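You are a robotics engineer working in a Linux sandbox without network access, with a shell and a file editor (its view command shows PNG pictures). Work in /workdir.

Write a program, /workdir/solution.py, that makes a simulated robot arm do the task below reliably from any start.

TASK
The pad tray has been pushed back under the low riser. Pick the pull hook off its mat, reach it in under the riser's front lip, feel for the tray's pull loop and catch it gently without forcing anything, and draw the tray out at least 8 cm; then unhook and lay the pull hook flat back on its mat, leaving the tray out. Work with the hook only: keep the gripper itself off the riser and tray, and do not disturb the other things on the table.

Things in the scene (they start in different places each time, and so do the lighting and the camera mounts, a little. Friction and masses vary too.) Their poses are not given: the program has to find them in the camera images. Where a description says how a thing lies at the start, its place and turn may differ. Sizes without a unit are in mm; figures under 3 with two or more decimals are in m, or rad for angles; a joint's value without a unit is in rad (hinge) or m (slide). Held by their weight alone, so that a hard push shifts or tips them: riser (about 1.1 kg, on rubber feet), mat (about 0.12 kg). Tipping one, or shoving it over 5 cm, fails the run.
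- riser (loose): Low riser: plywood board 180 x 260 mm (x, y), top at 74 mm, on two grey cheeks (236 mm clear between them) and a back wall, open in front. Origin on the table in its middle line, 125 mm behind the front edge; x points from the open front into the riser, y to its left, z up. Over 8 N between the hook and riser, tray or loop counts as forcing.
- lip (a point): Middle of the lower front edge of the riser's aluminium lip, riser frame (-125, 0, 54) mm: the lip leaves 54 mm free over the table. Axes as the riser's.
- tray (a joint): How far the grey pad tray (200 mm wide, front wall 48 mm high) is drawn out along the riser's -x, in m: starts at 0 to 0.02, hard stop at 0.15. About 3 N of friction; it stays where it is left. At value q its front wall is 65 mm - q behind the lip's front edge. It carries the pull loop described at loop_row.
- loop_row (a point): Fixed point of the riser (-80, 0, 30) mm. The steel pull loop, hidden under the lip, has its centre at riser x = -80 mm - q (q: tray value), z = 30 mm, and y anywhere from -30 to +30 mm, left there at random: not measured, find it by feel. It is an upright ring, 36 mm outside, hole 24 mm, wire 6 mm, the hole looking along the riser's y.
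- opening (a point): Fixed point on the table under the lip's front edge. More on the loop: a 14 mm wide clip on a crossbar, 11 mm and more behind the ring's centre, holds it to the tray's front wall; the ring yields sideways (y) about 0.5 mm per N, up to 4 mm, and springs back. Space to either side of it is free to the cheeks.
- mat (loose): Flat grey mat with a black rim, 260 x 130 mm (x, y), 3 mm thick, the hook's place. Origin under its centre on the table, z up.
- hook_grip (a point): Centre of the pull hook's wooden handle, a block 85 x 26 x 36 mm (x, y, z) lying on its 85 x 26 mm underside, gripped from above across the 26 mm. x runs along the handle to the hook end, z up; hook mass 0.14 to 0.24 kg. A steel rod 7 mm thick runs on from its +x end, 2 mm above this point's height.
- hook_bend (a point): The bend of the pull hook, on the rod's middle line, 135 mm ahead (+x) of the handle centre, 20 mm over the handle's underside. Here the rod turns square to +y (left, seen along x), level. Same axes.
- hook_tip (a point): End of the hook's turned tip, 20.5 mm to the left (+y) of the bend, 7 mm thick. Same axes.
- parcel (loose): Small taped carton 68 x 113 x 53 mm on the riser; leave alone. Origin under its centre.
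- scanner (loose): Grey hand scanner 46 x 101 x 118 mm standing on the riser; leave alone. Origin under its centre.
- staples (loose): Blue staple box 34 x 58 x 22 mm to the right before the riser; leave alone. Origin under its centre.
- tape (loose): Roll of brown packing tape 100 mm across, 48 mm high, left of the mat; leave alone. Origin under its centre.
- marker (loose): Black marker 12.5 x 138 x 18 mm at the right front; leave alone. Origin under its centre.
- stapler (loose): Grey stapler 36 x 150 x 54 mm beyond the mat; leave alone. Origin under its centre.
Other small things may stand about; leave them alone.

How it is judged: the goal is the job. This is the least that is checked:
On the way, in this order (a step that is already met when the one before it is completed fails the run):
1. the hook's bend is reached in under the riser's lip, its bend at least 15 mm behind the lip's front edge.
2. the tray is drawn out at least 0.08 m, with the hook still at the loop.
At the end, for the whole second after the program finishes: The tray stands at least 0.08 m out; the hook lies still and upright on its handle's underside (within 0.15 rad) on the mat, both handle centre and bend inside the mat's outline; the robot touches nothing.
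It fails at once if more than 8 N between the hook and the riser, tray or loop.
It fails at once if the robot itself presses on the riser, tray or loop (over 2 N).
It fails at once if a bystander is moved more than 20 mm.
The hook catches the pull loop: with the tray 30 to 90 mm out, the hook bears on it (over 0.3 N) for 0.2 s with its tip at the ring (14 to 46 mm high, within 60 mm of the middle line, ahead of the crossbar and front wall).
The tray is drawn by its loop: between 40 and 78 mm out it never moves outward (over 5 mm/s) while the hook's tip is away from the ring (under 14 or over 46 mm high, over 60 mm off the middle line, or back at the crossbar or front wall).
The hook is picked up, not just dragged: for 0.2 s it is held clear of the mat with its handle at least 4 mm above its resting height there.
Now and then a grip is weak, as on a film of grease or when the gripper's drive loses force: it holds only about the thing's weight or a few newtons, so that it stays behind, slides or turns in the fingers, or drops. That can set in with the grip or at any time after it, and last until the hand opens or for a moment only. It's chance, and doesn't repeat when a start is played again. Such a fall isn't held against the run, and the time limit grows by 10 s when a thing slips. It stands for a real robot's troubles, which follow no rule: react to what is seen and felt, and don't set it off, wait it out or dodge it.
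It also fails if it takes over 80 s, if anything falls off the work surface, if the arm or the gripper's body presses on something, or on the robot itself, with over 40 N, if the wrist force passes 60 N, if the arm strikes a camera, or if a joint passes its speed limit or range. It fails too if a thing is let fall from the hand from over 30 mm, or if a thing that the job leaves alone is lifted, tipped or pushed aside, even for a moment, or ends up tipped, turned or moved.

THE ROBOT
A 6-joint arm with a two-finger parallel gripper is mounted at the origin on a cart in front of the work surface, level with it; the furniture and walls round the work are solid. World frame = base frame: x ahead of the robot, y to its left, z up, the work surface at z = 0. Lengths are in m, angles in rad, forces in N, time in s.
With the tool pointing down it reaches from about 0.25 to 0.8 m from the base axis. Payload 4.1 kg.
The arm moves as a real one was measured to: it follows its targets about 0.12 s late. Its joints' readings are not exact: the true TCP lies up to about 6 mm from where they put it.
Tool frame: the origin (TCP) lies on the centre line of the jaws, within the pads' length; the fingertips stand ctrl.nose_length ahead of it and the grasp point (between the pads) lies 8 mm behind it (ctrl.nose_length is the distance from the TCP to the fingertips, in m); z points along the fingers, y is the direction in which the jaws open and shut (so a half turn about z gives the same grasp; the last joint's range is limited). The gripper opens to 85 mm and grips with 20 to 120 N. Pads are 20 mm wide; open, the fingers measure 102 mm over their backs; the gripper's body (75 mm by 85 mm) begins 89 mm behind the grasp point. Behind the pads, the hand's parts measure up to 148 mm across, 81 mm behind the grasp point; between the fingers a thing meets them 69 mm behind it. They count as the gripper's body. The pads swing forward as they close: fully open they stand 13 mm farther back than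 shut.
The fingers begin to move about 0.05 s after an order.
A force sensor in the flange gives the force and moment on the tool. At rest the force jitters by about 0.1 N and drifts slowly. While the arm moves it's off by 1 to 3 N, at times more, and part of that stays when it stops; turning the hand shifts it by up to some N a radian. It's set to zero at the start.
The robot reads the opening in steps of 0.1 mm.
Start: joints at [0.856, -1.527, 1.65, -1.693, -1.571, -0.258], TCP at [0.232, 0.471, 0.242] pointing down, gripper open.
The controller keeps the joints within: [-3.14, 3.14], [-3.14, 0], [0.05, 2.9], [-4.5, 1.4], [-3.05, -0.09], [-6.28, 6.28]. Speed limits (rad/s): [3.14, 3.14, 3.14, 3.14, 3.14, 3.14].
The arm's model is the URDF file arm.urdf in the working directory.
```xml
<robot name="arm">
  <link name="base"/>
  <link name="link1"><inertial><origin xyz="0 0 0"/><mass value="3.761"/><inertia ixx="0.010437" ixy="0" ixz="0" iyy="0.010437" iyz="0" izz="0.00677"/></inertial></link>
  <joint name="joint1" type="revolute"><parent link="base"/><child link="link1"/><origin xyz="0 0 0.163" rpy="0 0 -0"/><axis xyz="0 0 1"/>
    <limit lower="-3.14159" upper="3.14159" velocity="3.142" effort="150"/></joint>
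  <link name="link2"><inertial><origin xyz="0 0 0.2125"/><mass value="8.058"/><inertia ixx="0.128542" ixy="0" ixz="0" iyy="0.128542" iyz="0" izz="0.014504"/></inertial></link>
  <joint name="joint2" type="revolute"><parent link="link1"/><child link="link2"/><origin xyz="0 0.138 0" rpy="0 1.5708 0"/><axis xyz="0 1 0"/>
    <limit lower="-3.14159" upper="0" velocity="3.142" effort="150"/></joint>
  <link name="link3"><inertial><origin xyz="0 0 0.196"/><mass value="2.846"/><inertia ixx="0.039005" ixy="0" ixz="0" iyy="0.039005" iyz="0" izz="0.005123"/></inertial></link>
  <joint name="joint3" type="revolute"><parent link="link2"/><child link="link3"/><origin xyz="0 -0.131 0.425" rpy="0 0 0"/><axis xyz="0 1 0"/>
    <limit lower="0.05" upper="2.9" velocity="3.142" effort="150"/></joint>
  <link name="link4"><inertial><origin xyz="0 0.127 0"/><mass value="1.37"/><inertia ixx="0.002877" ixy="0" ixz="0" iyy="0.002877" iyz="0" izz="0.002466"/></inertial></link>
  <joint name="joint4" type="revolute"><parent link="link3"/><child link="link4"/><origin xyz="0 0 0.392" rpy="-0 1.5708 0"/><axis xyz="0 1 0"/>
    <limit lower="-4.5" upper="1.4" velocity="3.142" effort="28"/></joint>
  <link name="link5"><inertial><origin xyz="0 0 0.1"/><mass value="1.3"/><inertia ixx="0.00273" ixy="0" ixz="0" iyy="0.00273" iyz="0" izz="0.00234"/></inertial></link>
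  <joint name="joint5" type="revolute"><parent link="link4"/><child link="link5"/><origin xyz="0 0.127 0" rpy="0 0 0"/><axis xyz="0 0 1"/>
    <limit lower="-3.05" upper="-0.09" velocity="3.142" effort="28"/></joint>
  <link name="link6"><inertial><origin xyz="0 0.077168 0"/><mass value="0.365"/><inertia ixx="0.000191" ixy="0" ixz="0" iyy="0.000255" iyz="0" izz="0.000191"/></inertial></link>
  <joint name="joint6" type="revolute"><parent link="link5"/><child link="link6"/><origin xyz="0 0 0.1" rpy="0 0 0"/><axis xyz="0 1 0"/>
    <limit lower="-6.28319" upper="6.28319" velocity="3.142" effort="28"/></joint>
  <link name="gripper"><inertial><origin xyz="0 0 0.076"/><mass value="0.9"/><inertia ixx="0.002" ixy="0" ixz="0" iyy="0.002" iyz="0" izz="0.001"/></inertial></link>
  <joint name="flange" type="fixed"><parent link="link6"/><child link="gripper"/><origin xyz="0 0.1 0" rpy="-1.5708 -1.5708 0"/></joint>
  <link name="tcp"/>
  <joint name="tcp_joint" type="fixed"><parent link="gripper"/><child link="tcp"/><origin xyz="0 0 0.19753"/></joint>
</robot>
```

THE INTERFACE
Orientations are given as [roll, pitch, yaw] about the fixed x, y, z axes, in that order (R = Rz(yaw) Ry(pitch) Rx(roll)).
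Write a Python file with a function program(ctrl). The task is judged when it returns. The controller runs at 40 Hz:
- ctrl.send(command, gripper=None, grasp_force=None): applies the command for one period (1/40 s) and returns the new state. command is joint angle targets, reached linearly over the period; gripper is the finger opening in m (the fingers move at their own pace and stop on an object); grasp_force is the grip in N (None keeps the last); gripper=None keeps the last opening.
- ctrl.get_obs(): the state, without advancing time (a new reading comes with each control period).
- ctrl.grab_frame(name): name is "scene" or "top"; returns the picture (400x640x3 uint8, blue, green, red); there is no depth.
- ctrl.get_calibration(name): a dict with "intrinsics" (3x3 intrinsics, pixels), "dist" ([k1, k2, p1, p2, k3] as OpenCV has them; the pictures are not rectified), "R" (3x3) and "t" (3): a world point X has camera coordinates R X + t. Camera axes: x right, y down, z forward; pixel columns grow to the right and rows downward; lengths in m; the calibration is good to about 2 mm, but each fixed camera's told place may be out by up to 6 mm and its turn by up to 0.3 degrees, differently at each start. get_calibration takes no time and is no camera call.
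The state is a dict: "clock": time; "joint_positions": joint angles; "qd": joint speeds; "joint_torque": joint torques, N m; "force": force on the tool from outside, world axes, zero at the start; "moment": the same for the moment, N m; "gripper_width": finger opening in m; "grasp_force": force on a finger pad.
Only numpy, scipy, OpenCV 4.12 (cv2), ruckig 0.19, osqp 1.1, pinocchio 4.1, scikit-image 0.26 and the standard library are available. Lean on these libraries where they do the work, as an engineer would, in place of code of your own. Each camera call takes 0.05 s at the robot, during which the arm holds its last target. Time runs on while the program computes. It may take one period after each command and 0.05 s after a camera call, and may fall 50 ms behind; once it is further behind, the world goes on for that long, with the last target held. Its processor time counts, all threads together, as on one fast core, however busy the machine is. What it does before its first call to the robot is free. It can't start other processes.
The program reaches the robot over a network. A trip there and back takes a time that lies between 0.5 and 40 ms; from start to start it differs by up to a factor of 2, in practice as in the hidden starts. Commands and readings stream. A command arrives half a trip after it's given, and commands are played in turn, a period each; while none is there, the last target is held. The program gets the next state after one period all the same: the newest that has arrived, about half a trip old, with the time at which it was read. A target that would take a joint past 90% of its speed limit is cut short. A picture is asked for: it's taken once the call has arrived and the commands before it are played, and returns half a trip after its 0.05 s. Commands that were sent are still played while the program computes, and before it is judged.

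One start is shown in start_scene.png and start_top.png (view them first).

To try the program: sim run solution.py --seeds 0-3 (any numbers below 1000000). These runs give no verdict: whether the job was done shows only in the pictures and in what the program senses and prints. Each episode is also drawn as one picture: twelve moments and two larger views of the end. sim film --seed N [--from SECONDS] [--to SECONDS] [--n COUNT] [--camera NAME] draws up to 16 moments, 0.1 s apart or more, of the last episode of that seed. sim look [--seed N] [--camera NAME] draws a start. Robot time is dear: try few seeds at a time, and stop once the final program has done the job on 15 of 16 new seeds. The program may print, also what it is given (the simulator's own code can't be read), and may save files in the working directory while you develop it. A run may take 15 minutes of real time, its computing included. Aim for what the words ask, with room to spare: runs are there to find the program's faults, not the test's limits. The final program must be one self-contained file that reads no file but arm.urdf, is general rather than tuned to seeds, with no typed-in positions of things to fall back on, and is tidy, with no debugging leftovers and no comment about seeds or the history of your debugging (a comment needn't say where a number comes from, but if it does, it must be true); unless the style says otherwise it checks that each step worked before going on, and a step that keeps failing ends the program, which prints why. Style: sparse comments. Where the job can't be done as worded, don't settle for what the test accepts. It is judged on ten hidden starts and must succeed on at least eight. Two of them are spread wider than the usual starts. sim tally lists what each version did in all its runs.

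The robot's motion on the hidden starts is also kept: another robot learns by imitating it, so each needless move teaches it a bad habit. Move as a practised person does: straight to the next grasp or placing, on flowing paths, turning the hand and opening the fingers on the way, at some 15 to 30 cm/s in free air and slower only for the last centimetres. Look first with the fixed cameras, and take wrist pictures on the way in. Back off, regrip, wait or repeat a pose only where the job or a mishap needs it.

View /workdir/start_scene.png

View /workdir/start_top.png

```bash
cd /workdir; ls -la; sim --help; sim run --help; sim look --help; sim film --help; nproc; python3 -V
```

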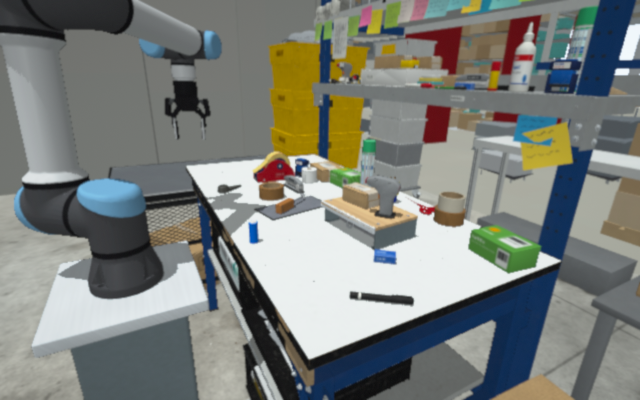

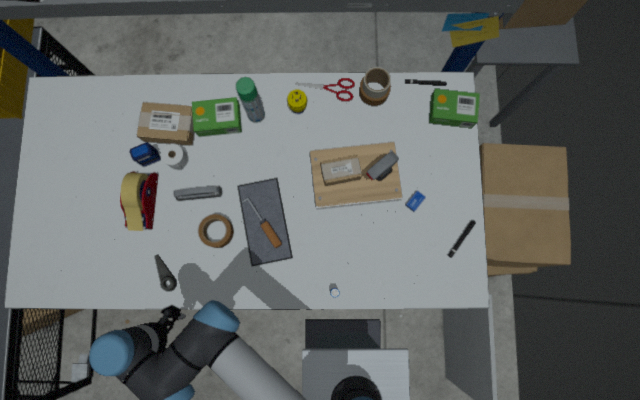

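```text
total 692
drwxr-xr-x  3 agent agent   4096 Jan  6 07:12 .
drwxr-xr-x 23 root  root    4096 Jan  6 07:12 ..
-rw-r--r--  1 agent agent   2854 Jan  1  1970 arm.urdf
drwxr-xr-x  2 agent agent   4096 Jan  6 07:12 pics
-rw-r--r--  1 agent agent 299879 Jan  1  1970 start_scene.png
-rw-r--r--  1 agent agent 387107 Jan  1  1970 start_top.png
usage: sim [-h] {run,look,film,tally} ...

positional arguments:
  {run,look,film,tally}

options:
  -h, --help            show this help message and exit
usage: sim run [-h] [--seeds SEEDS] [--film] program

positional arguments:
  program

options:
  -h, --help     show this help message and exit
  --seeds SEEDS
  --film
usage: sim look [-h] [--seed SEED] [--camera CAMERA]

options:
  -h, --help       show this help message and exit
  --seed SEED
  --camera CAMERA
usage: sim film [-h] [--seed SEED] [--from START] [--to STOP] [--n N]
                [--camera CAMERA]

options:
  -h, --help       show this help message and exit
  --seed SEED
  --from START
  --to STOP
  --n N
  --camera CAMERA
4
Python 3.13.15
```

```bash
cd /workdir; ls pics; mkdir -p data; sim look --seed 1; sim look --seed 1 --camera top; ls -la pics; cat > grab.py <<'E'
import numpy as np, cv2, pickle, time, os
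def program(ctrl):
    d={}
    for n in ('top','scene'):
        d[n]=[ctrl.grab_frame(n) for _ in range(3)]
        d[n+'_cal']=ctrl.get_calibration(n)
    d['obs']=ctrl.get_obs()
    print(d['top_cal'],d['scene_cal'],d['obs'],ctrl.nose_length,[a for a in dir(ctrl) if a[0]!='_'])
    k=len(os.listdir('data'))
    pickle.dump(d,open(f'data/g{k}.pkl','wb'))
    print(k)
E
sim run grab.py --seeds 0-1
```

```text
picture: /workdir/pics/look_1.png
picture: /workdir/pics/look_2.png
total 676
drwxr-xr-x 2 agent agent   4096 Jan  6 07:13 .
drwxr-xr-x 4 agent agent   4096 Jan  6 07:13 ..
-rw-r--r-- 1 agent agent 298654 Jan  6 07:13 look_1.png
-rw-r--r-- 1 agent agent 383108 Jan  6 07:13 look_2.png
seed 0: ran (1.67 s)
  peaks (forces smoothed over 0.04 s; joint_speed as a share of its limit): {'wrist_N': 0.02, 'joint_speed': 0.0}
  printed:
    {'intrinsics': array([[445.45150555,   0.        , 317.59367339],
           [  0.        , 445.45150555, 203.87216527],
           [  0.        ,   0.        ,   1.        ]]), 'dist': array([-0.0474275,  0.       ,  0.       ,  0.       ,  0.       ]), 'R': array([[ 0.00263652, -0.99999447,  0.00202715],
           [-0.990461  , -0.00289065, -0.13776305],
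           [ 0.13776815, -0.0016446 , -0.99046314]]), 't': array([0.10774341, 0.57367519, 1.30959354])} {'intrinsics': array([[343.6855546 ,   0.        , 326.42554518],
           [  0.        , 343.6855546 , 198.2418483 ],
           [  0.        ,   0.        ,   1.        ]]), 'dist': array([0.00748612, 0.        , 0.        , 0.        , 0.        ]), 'R': array([[ 0.88453668, -0.46547973, -0.0303887 ],
           [-0.17349645, -0.26781835, -0.94771953],
           [ 0.43300558,  0.84356502, -0.31765424]]), 't': array([-0.44193011,  0.18718005,  0.82138967])} {'clock': 0.375, 'joint_positions': array([ 0.855888, -1.527108,  1.649604, -1.6932  , -1.5708  , -0.258096]), 'qd': array([ 5.10368835e-04,  1.57230208e-04,  1.41539549e-04,  2.94177587e-05,
            3.13206702e-04, -1.23615597e-04]), 'joint_torque': array([ 3.58577720e-02, -2.50949591e+01, -2.29186371e+01, -2.55139030e+00,
            6.69816723e-03, -2.58282358e-02]), 'force': array([-0.00939713, -0.07127382,  0.15849595]), 'moment': array([ 0.00900458, -0.00113162, -0.00044466]), 'grasp_force': 0.0, 'gripper_width': 0.085405} 0.011 ['IKError', 'get_calibration', 'get_obs', 'grab_frame', 'nose_length', 'send']
    1
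seed 1: ran (1.64 s)
  peaks (forces smoothed over 0.04 s; joint_speed as a share of its limit): {'wrist_N': 0.02, 'joint_speed': 0.0}
  printed:
    {'intrinsics': array([[445.45150555,   0.        , 317.59367339],
           [  0.        , 445.45150555, 203.87216527],
           [  0.        ,   0.        ,   1.        ]]), 'dist': array([-0.0474275,  0.       ,  0.       ,  0.       ,  0.       ]), 'R': array([[-0.01919897, -0.99980581,  0.00444348],
           [-0.99336888,  0.0185711 , -0.11346092],
           [ 0.11335636, -0.00659235, -0.99353252]]), 't': array([0.10218602, 0.53843763, 1.31932836])} {'intrinsics': array([[343.6855546 ,   0.        , 326.42554518],
           [  0.        , 343.6855546 , 198.2418483 ],
           [  0.        ,   0.        ,   1.        ]]), 'dist': array([0.00748612, 0.        , 0.        , 0.        , 0.        ]), 'R': array([[ 0.88319491, -0.46900001, -0.00239766],
           [-0.15292213, -0.28313414, -0.94681037],
           [ 0.44337522,  0.83658475, -0.32178311]]), 't': array([-0.46237237,  0.18261104,  0.79482776])} {'clock': 0.3417, 'joint_positions': array([ 0.855912, -1.527096,  1.649604, -1.6932  , -1.5708  , -0.258096]), 'qd': array([ 7.70312042e-05,  2.34954203e-04, -5.68886112e-05, -5.51989319e-04,
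           -1.49642596e-05,  5.42245139e-05]), 'joint_torque': array([-3.40474558e-02, -2.50215924e+01, -2.29773138e+01, -2.45302300e+00,
           -6.46597874e-03,  4.17920881e-02]), 'force': array([ 0.19192096, -0.18804502,  0.22037019]), 'moment': array([-0.00590396, -0.00147462, -0.00380349]), 'grasp_force': 0.0, 'gripper_width': 0.085405} 0.011 ['IKError', 'get_calibration', 'get_obs', 'grab_frame', 'nose_length', 'send']
    0
2 run
```

```bash
cd /workdir; sim run grab.py --seeds 2-11 | grep -c ran; ls data; cat > v.py <<'E'
import pickle,cv2,numpy as np,glob
def proj(c,X):
    return cv2.projectPoints(np.array(X,float).reshape(-1,3),cv2.Rodrigues(c['R'])[0],c['t'],c['intrinsics'],c['dist'])[0].reshape(-1,2)
T=[];S=[]
for k in range(12):
    d=pickle.load(open(f'data/g{k}.pkl','rb'))
    T.append(cv2.resize(d['top'][0][100:310,190:470],None,fx=1.75,fy=1.75,interpolation=cv2.INTER_CUBIC))
    S.append(cv2.resize(d['scene'][0][160:280,230:450],None,fx=3,fy=3,interpolation=cv2.INTER_CUBIC))
    print(k,[(-d[n]['R'].T@d[n]['t']).round(3) for n in('top_cal','scene_cal')], np.std(d['top'][0].astype(float)-d['top'][1]))
cv2.imwrite('pics/T.png',np.vstack([np.hstack(T[i:i+4]) for i in (0,4,8)]))
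cv2.imwrite('pics/S.png',np.vstack([np.hstack(S[i:i+3]) for i in (0,3,6,9)]))
E
python3 v.py
```

View /workdir/pics/T.png

View /workdir/pics/S.png

```text
10
g0.pkl
g1.pkl
g10.pkl
g11.pkl
g2.pkl
g3.pkl
g4.pkl
g5.pkl
g6.pkl
g7.pkl
g8.pkl
g9.pkl
0 [array([0.387, 0.101, 1.371]), array([ 0.084, -0.83 ,  0.428])] 2.857326738632965
1 [array([0.387, 0.112, 1.376]), array([ 0.068, -0.848,  0.425])] 2.7233472048682827
2 [array([0.374, 0.093, 1.4  ]), array([ 0.063, -0.849,  0.433])] 2.7569535284687565
3 [array([0.389, 0.093, 1.395]), array([ 0.073, -0.837,  0.438])] 2.847102419447153
4 [array([0.364, 0.099, 1.398]), array([ 0.075, -0.821,  0.426])] 3.1025718214581666
5 [array([0.389, 0.099, 1.368]), array([ 0.079, -0.826,  0.449])] 2.908899122264973
6 [array([0.372, 0.081, 1.399]), array([ 0.085, -0.821,  0.45 ])] 2.9995669733730987
7 [array([0.389, 0.11 , 1.368]), array([ 0.054, -0.842,  0.422])] 3.1633512648451747
8 [array([0.361, 0.094, 1.395]), array([ 0.064, -0.816,  0.425])] 3.0006134326647853
9 [array([0.363, 0.106, 1.39 ]), array([ 0.053, -0.829,  0.445])] 2.8644768089284454
10 [array([0.376, 0.096, 1.402]), array([ 0.055, -0.827,  0.424])] 2.5656388324303023
11 [array([0.365, 0.098, 1.369]), array([ 0.055, -0.825,  0.446])] 2.8115684769558267
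```

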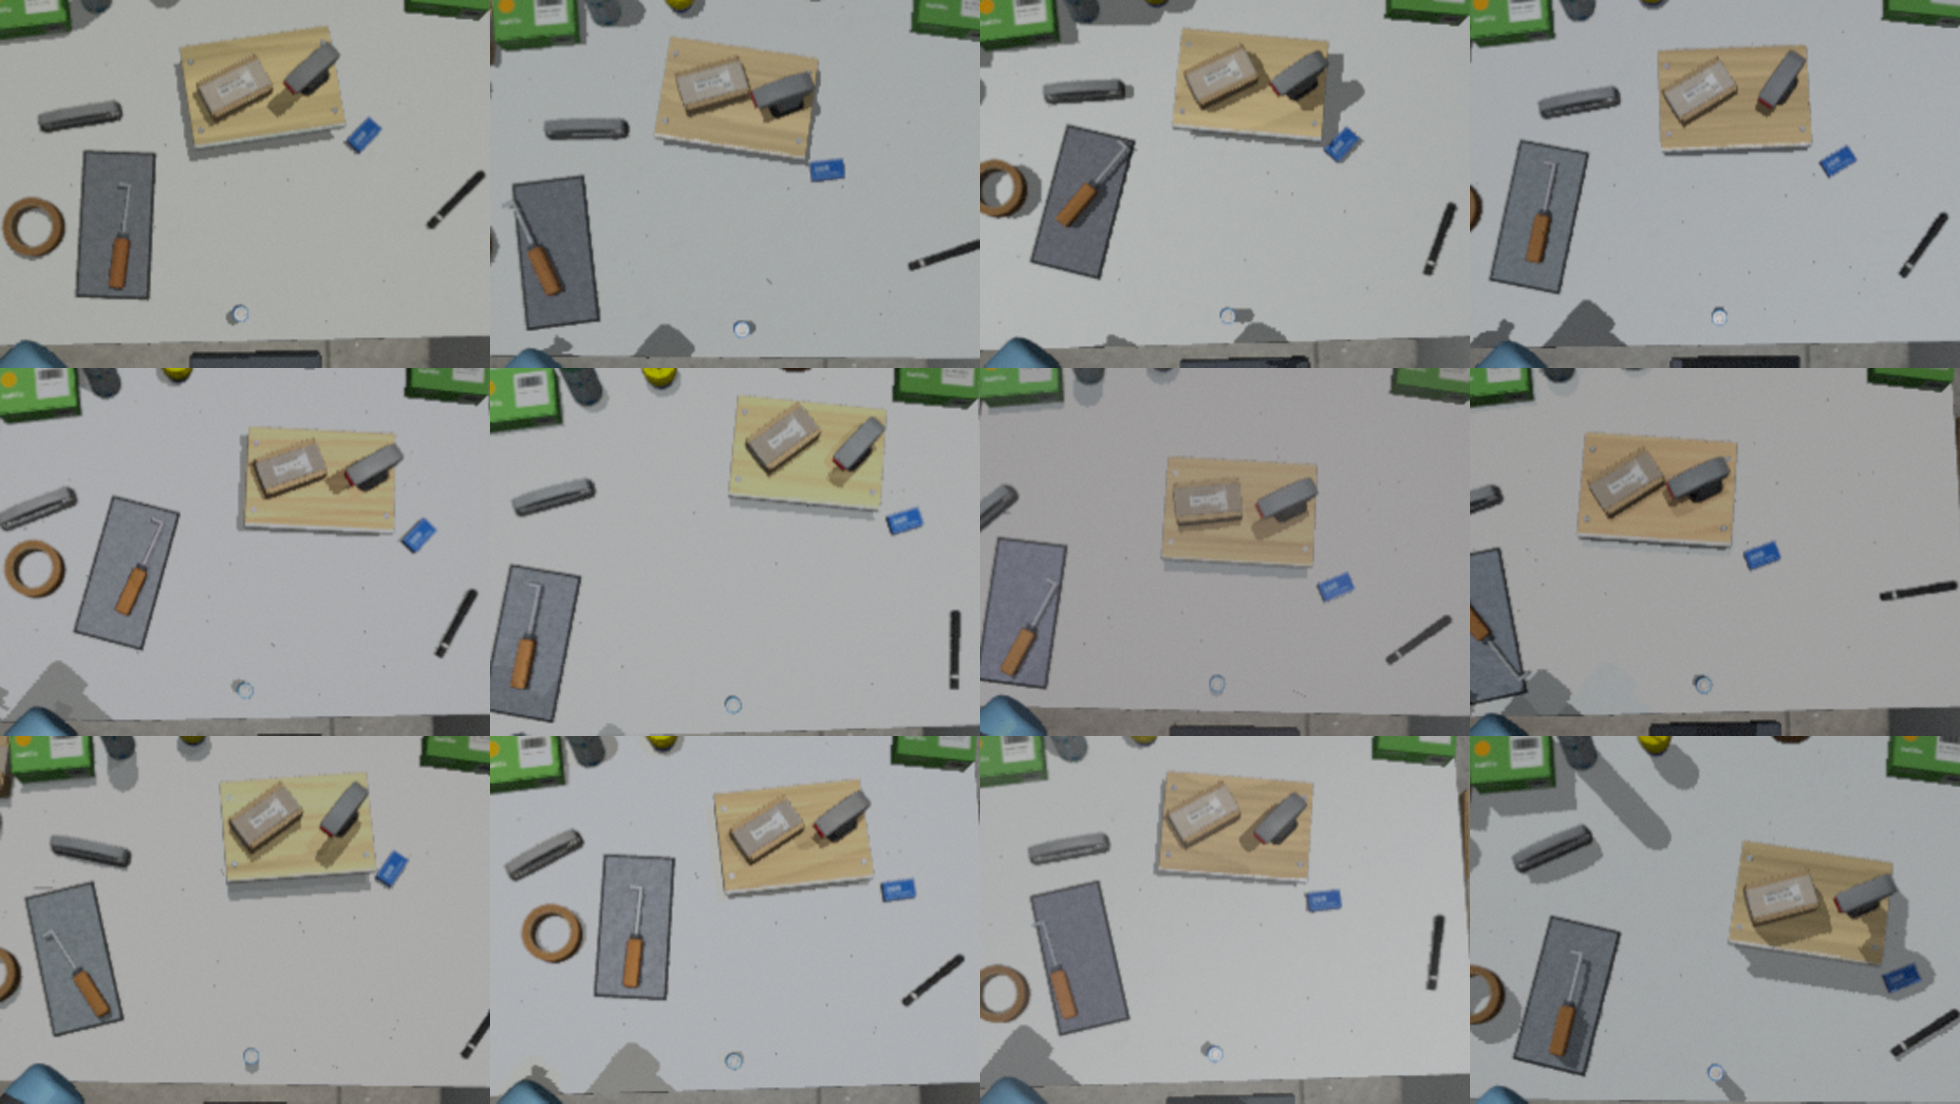

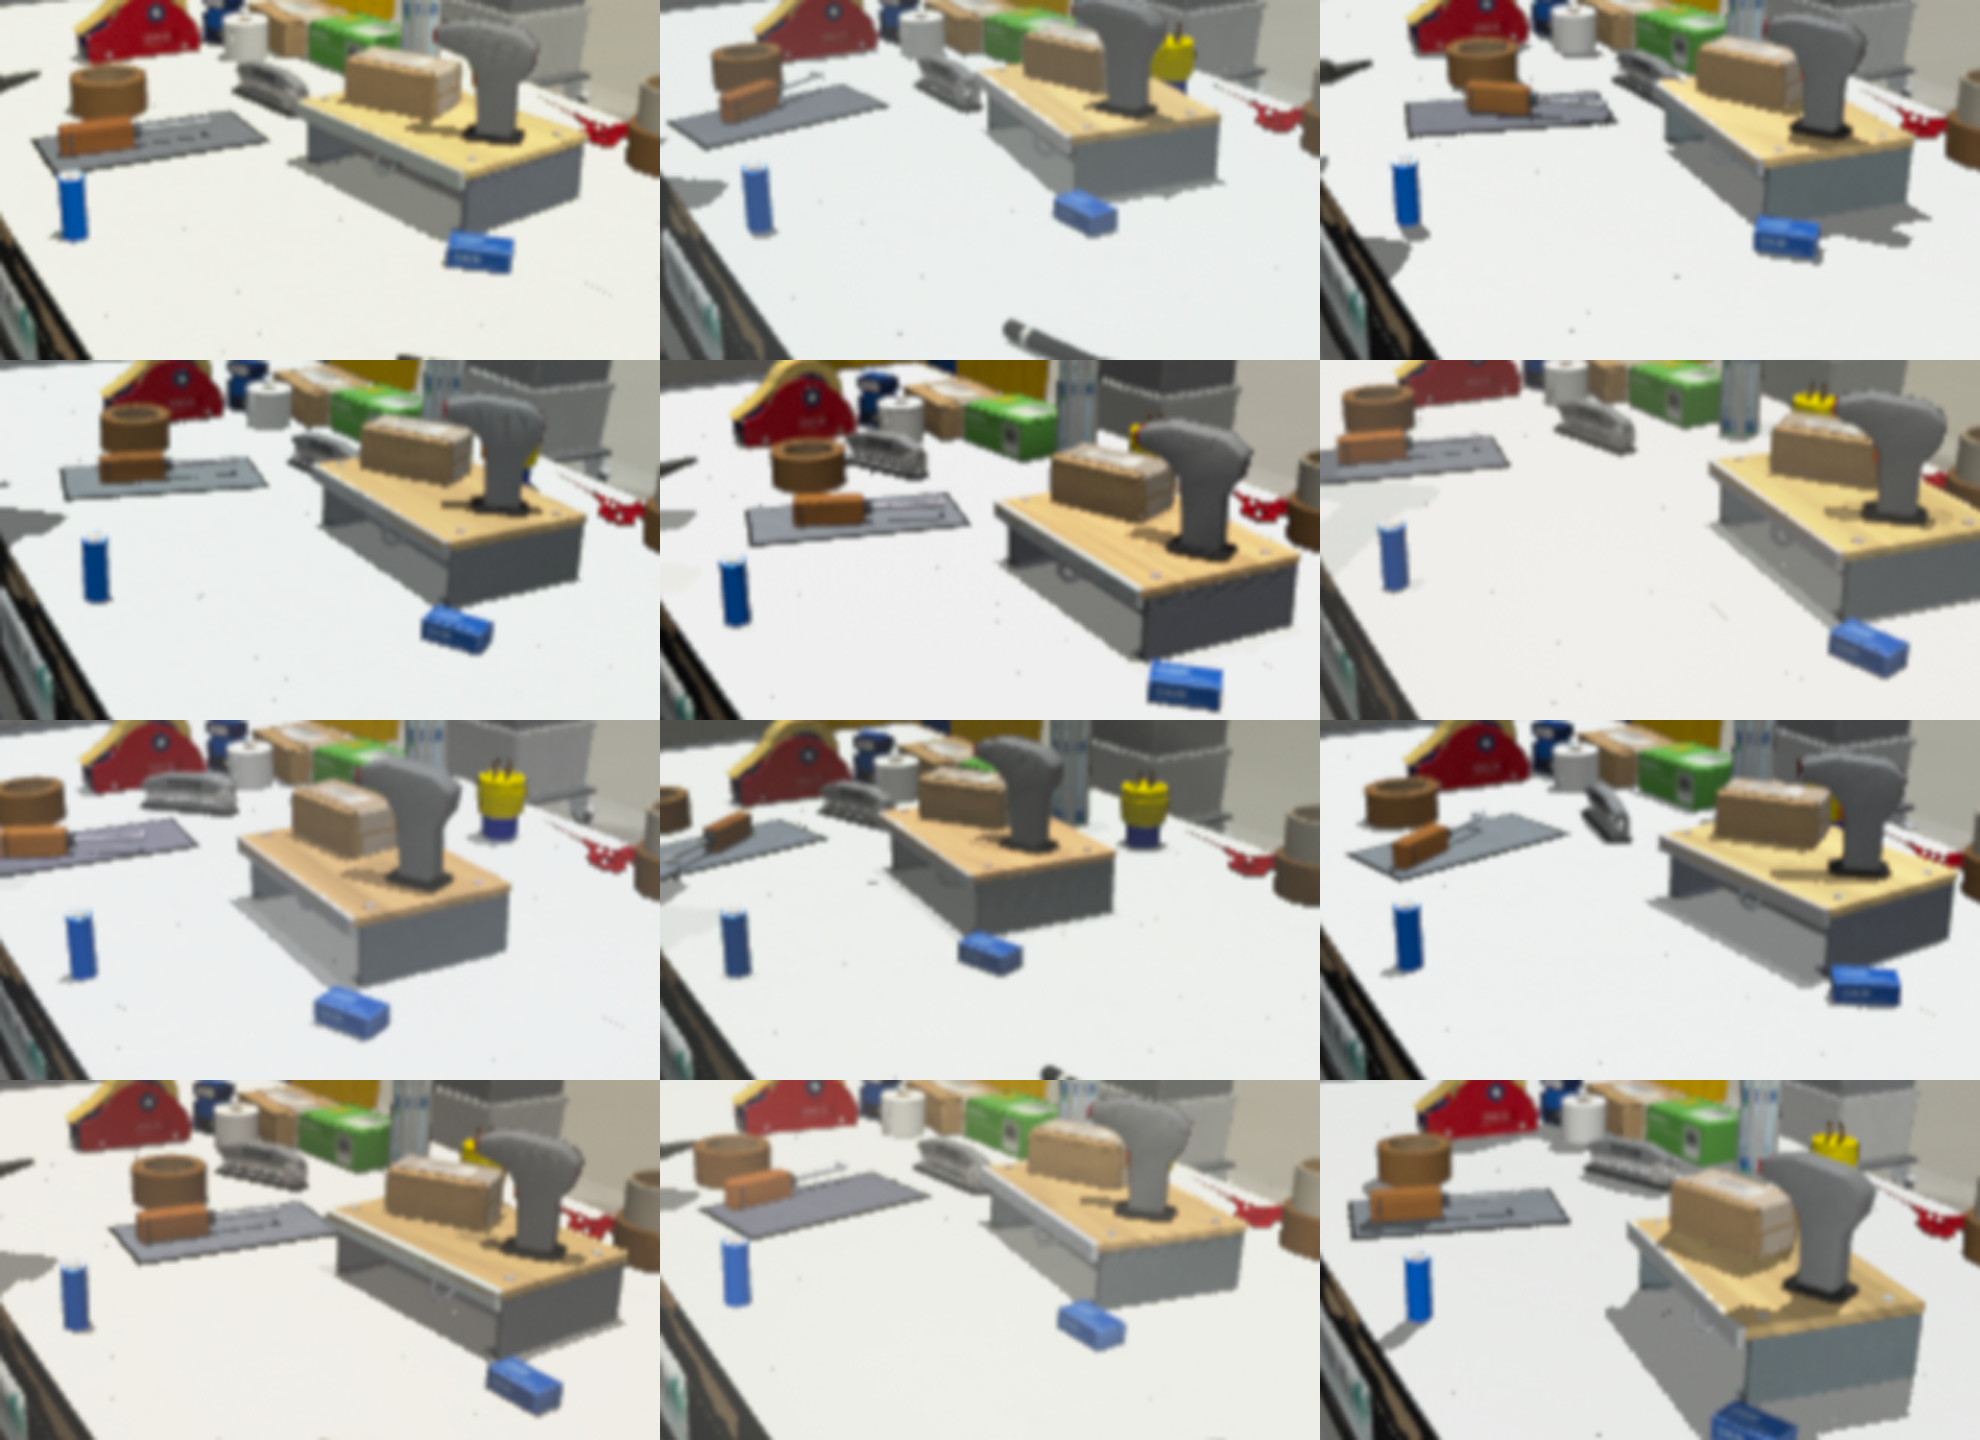

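```bash
cd /workdir; cat > v2.py <<'E'
import pickle,cv2,numpy as np,sys
def proj(c,X):
    return cv2.projectPoints(np.array(X,float).reshape(-1,3),cv2.Rodrigues(c['R'])[0],c['t'],c['intrinsics'],c['dist'])[0].reshape(-1,2)
def ortho(im,c,z,x0,x1,y0,y1,r):
    xs=np.arange(x1,x0,-r);ys=np.arange(y1,y0,-r)
    X,Y=np.meshgrid(xs,ys,indexing='ij')
    p=proj(c,np.stack([X,Y,X*0+z],-1)).reshape(*X.shape,2).astype('f4')
    o=cv2.remap(im,p[...,0],p[...,1],cv2.INTER_CUBIC)
    for x in np.arange(.2,1,.1): cv2.putText(o,'%.1f'%x,(0,int((x1-x)/r)),0,.5,(0,0,255)); cv2.line(o,(0,int((x1-x)/r)),(2000,int((x1-x)/r)),(0,0,255))
    for y in np.arange(-.4,.7,.1): cv2.putText(o,'%.1f'%y,(int((y1-y)/r),12),0,.5,(0,0,255));cv2.line(o,(int((y1-y)/r),0),(int((y1-y)/r),2000),(0,0,255))
    return o
O=[]
for k in (4,6,7,11):
    d=pickle.load(open(f'data/g{k}.pkl','rb'))
    im=np.mean(d['top'],0).astype('u1')
    O.append(ortho(im,d['top_cal'],0.04,.15,.9,-.35,.6,.001))
cv2.imwrite('pics/O.png',np.vstack([np.hstack(O[:2]),np.hstack(O[2:])]))
d=pickle.load(open(f'data/g4.pkl','rb'))
a=cv2.resize(np.mean(d['top'],0).astype('u1')[125:280,215:435],None,fx=7,fy=7,interpolation=cv2.INTER_NEAREST)
b=cv2.resize(np.mean(d['scene'],0).astype('u1')[175:275,230:450],None,fx=7,fy=7,interpolation=cv2.INTER_NEAREST)
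cv2.imwrite('pics/Z.png',np.vstack([a,b]))
E
python3 v2.py
```

View /workdir/pics/O.png

View /workdir/pics/Z.png

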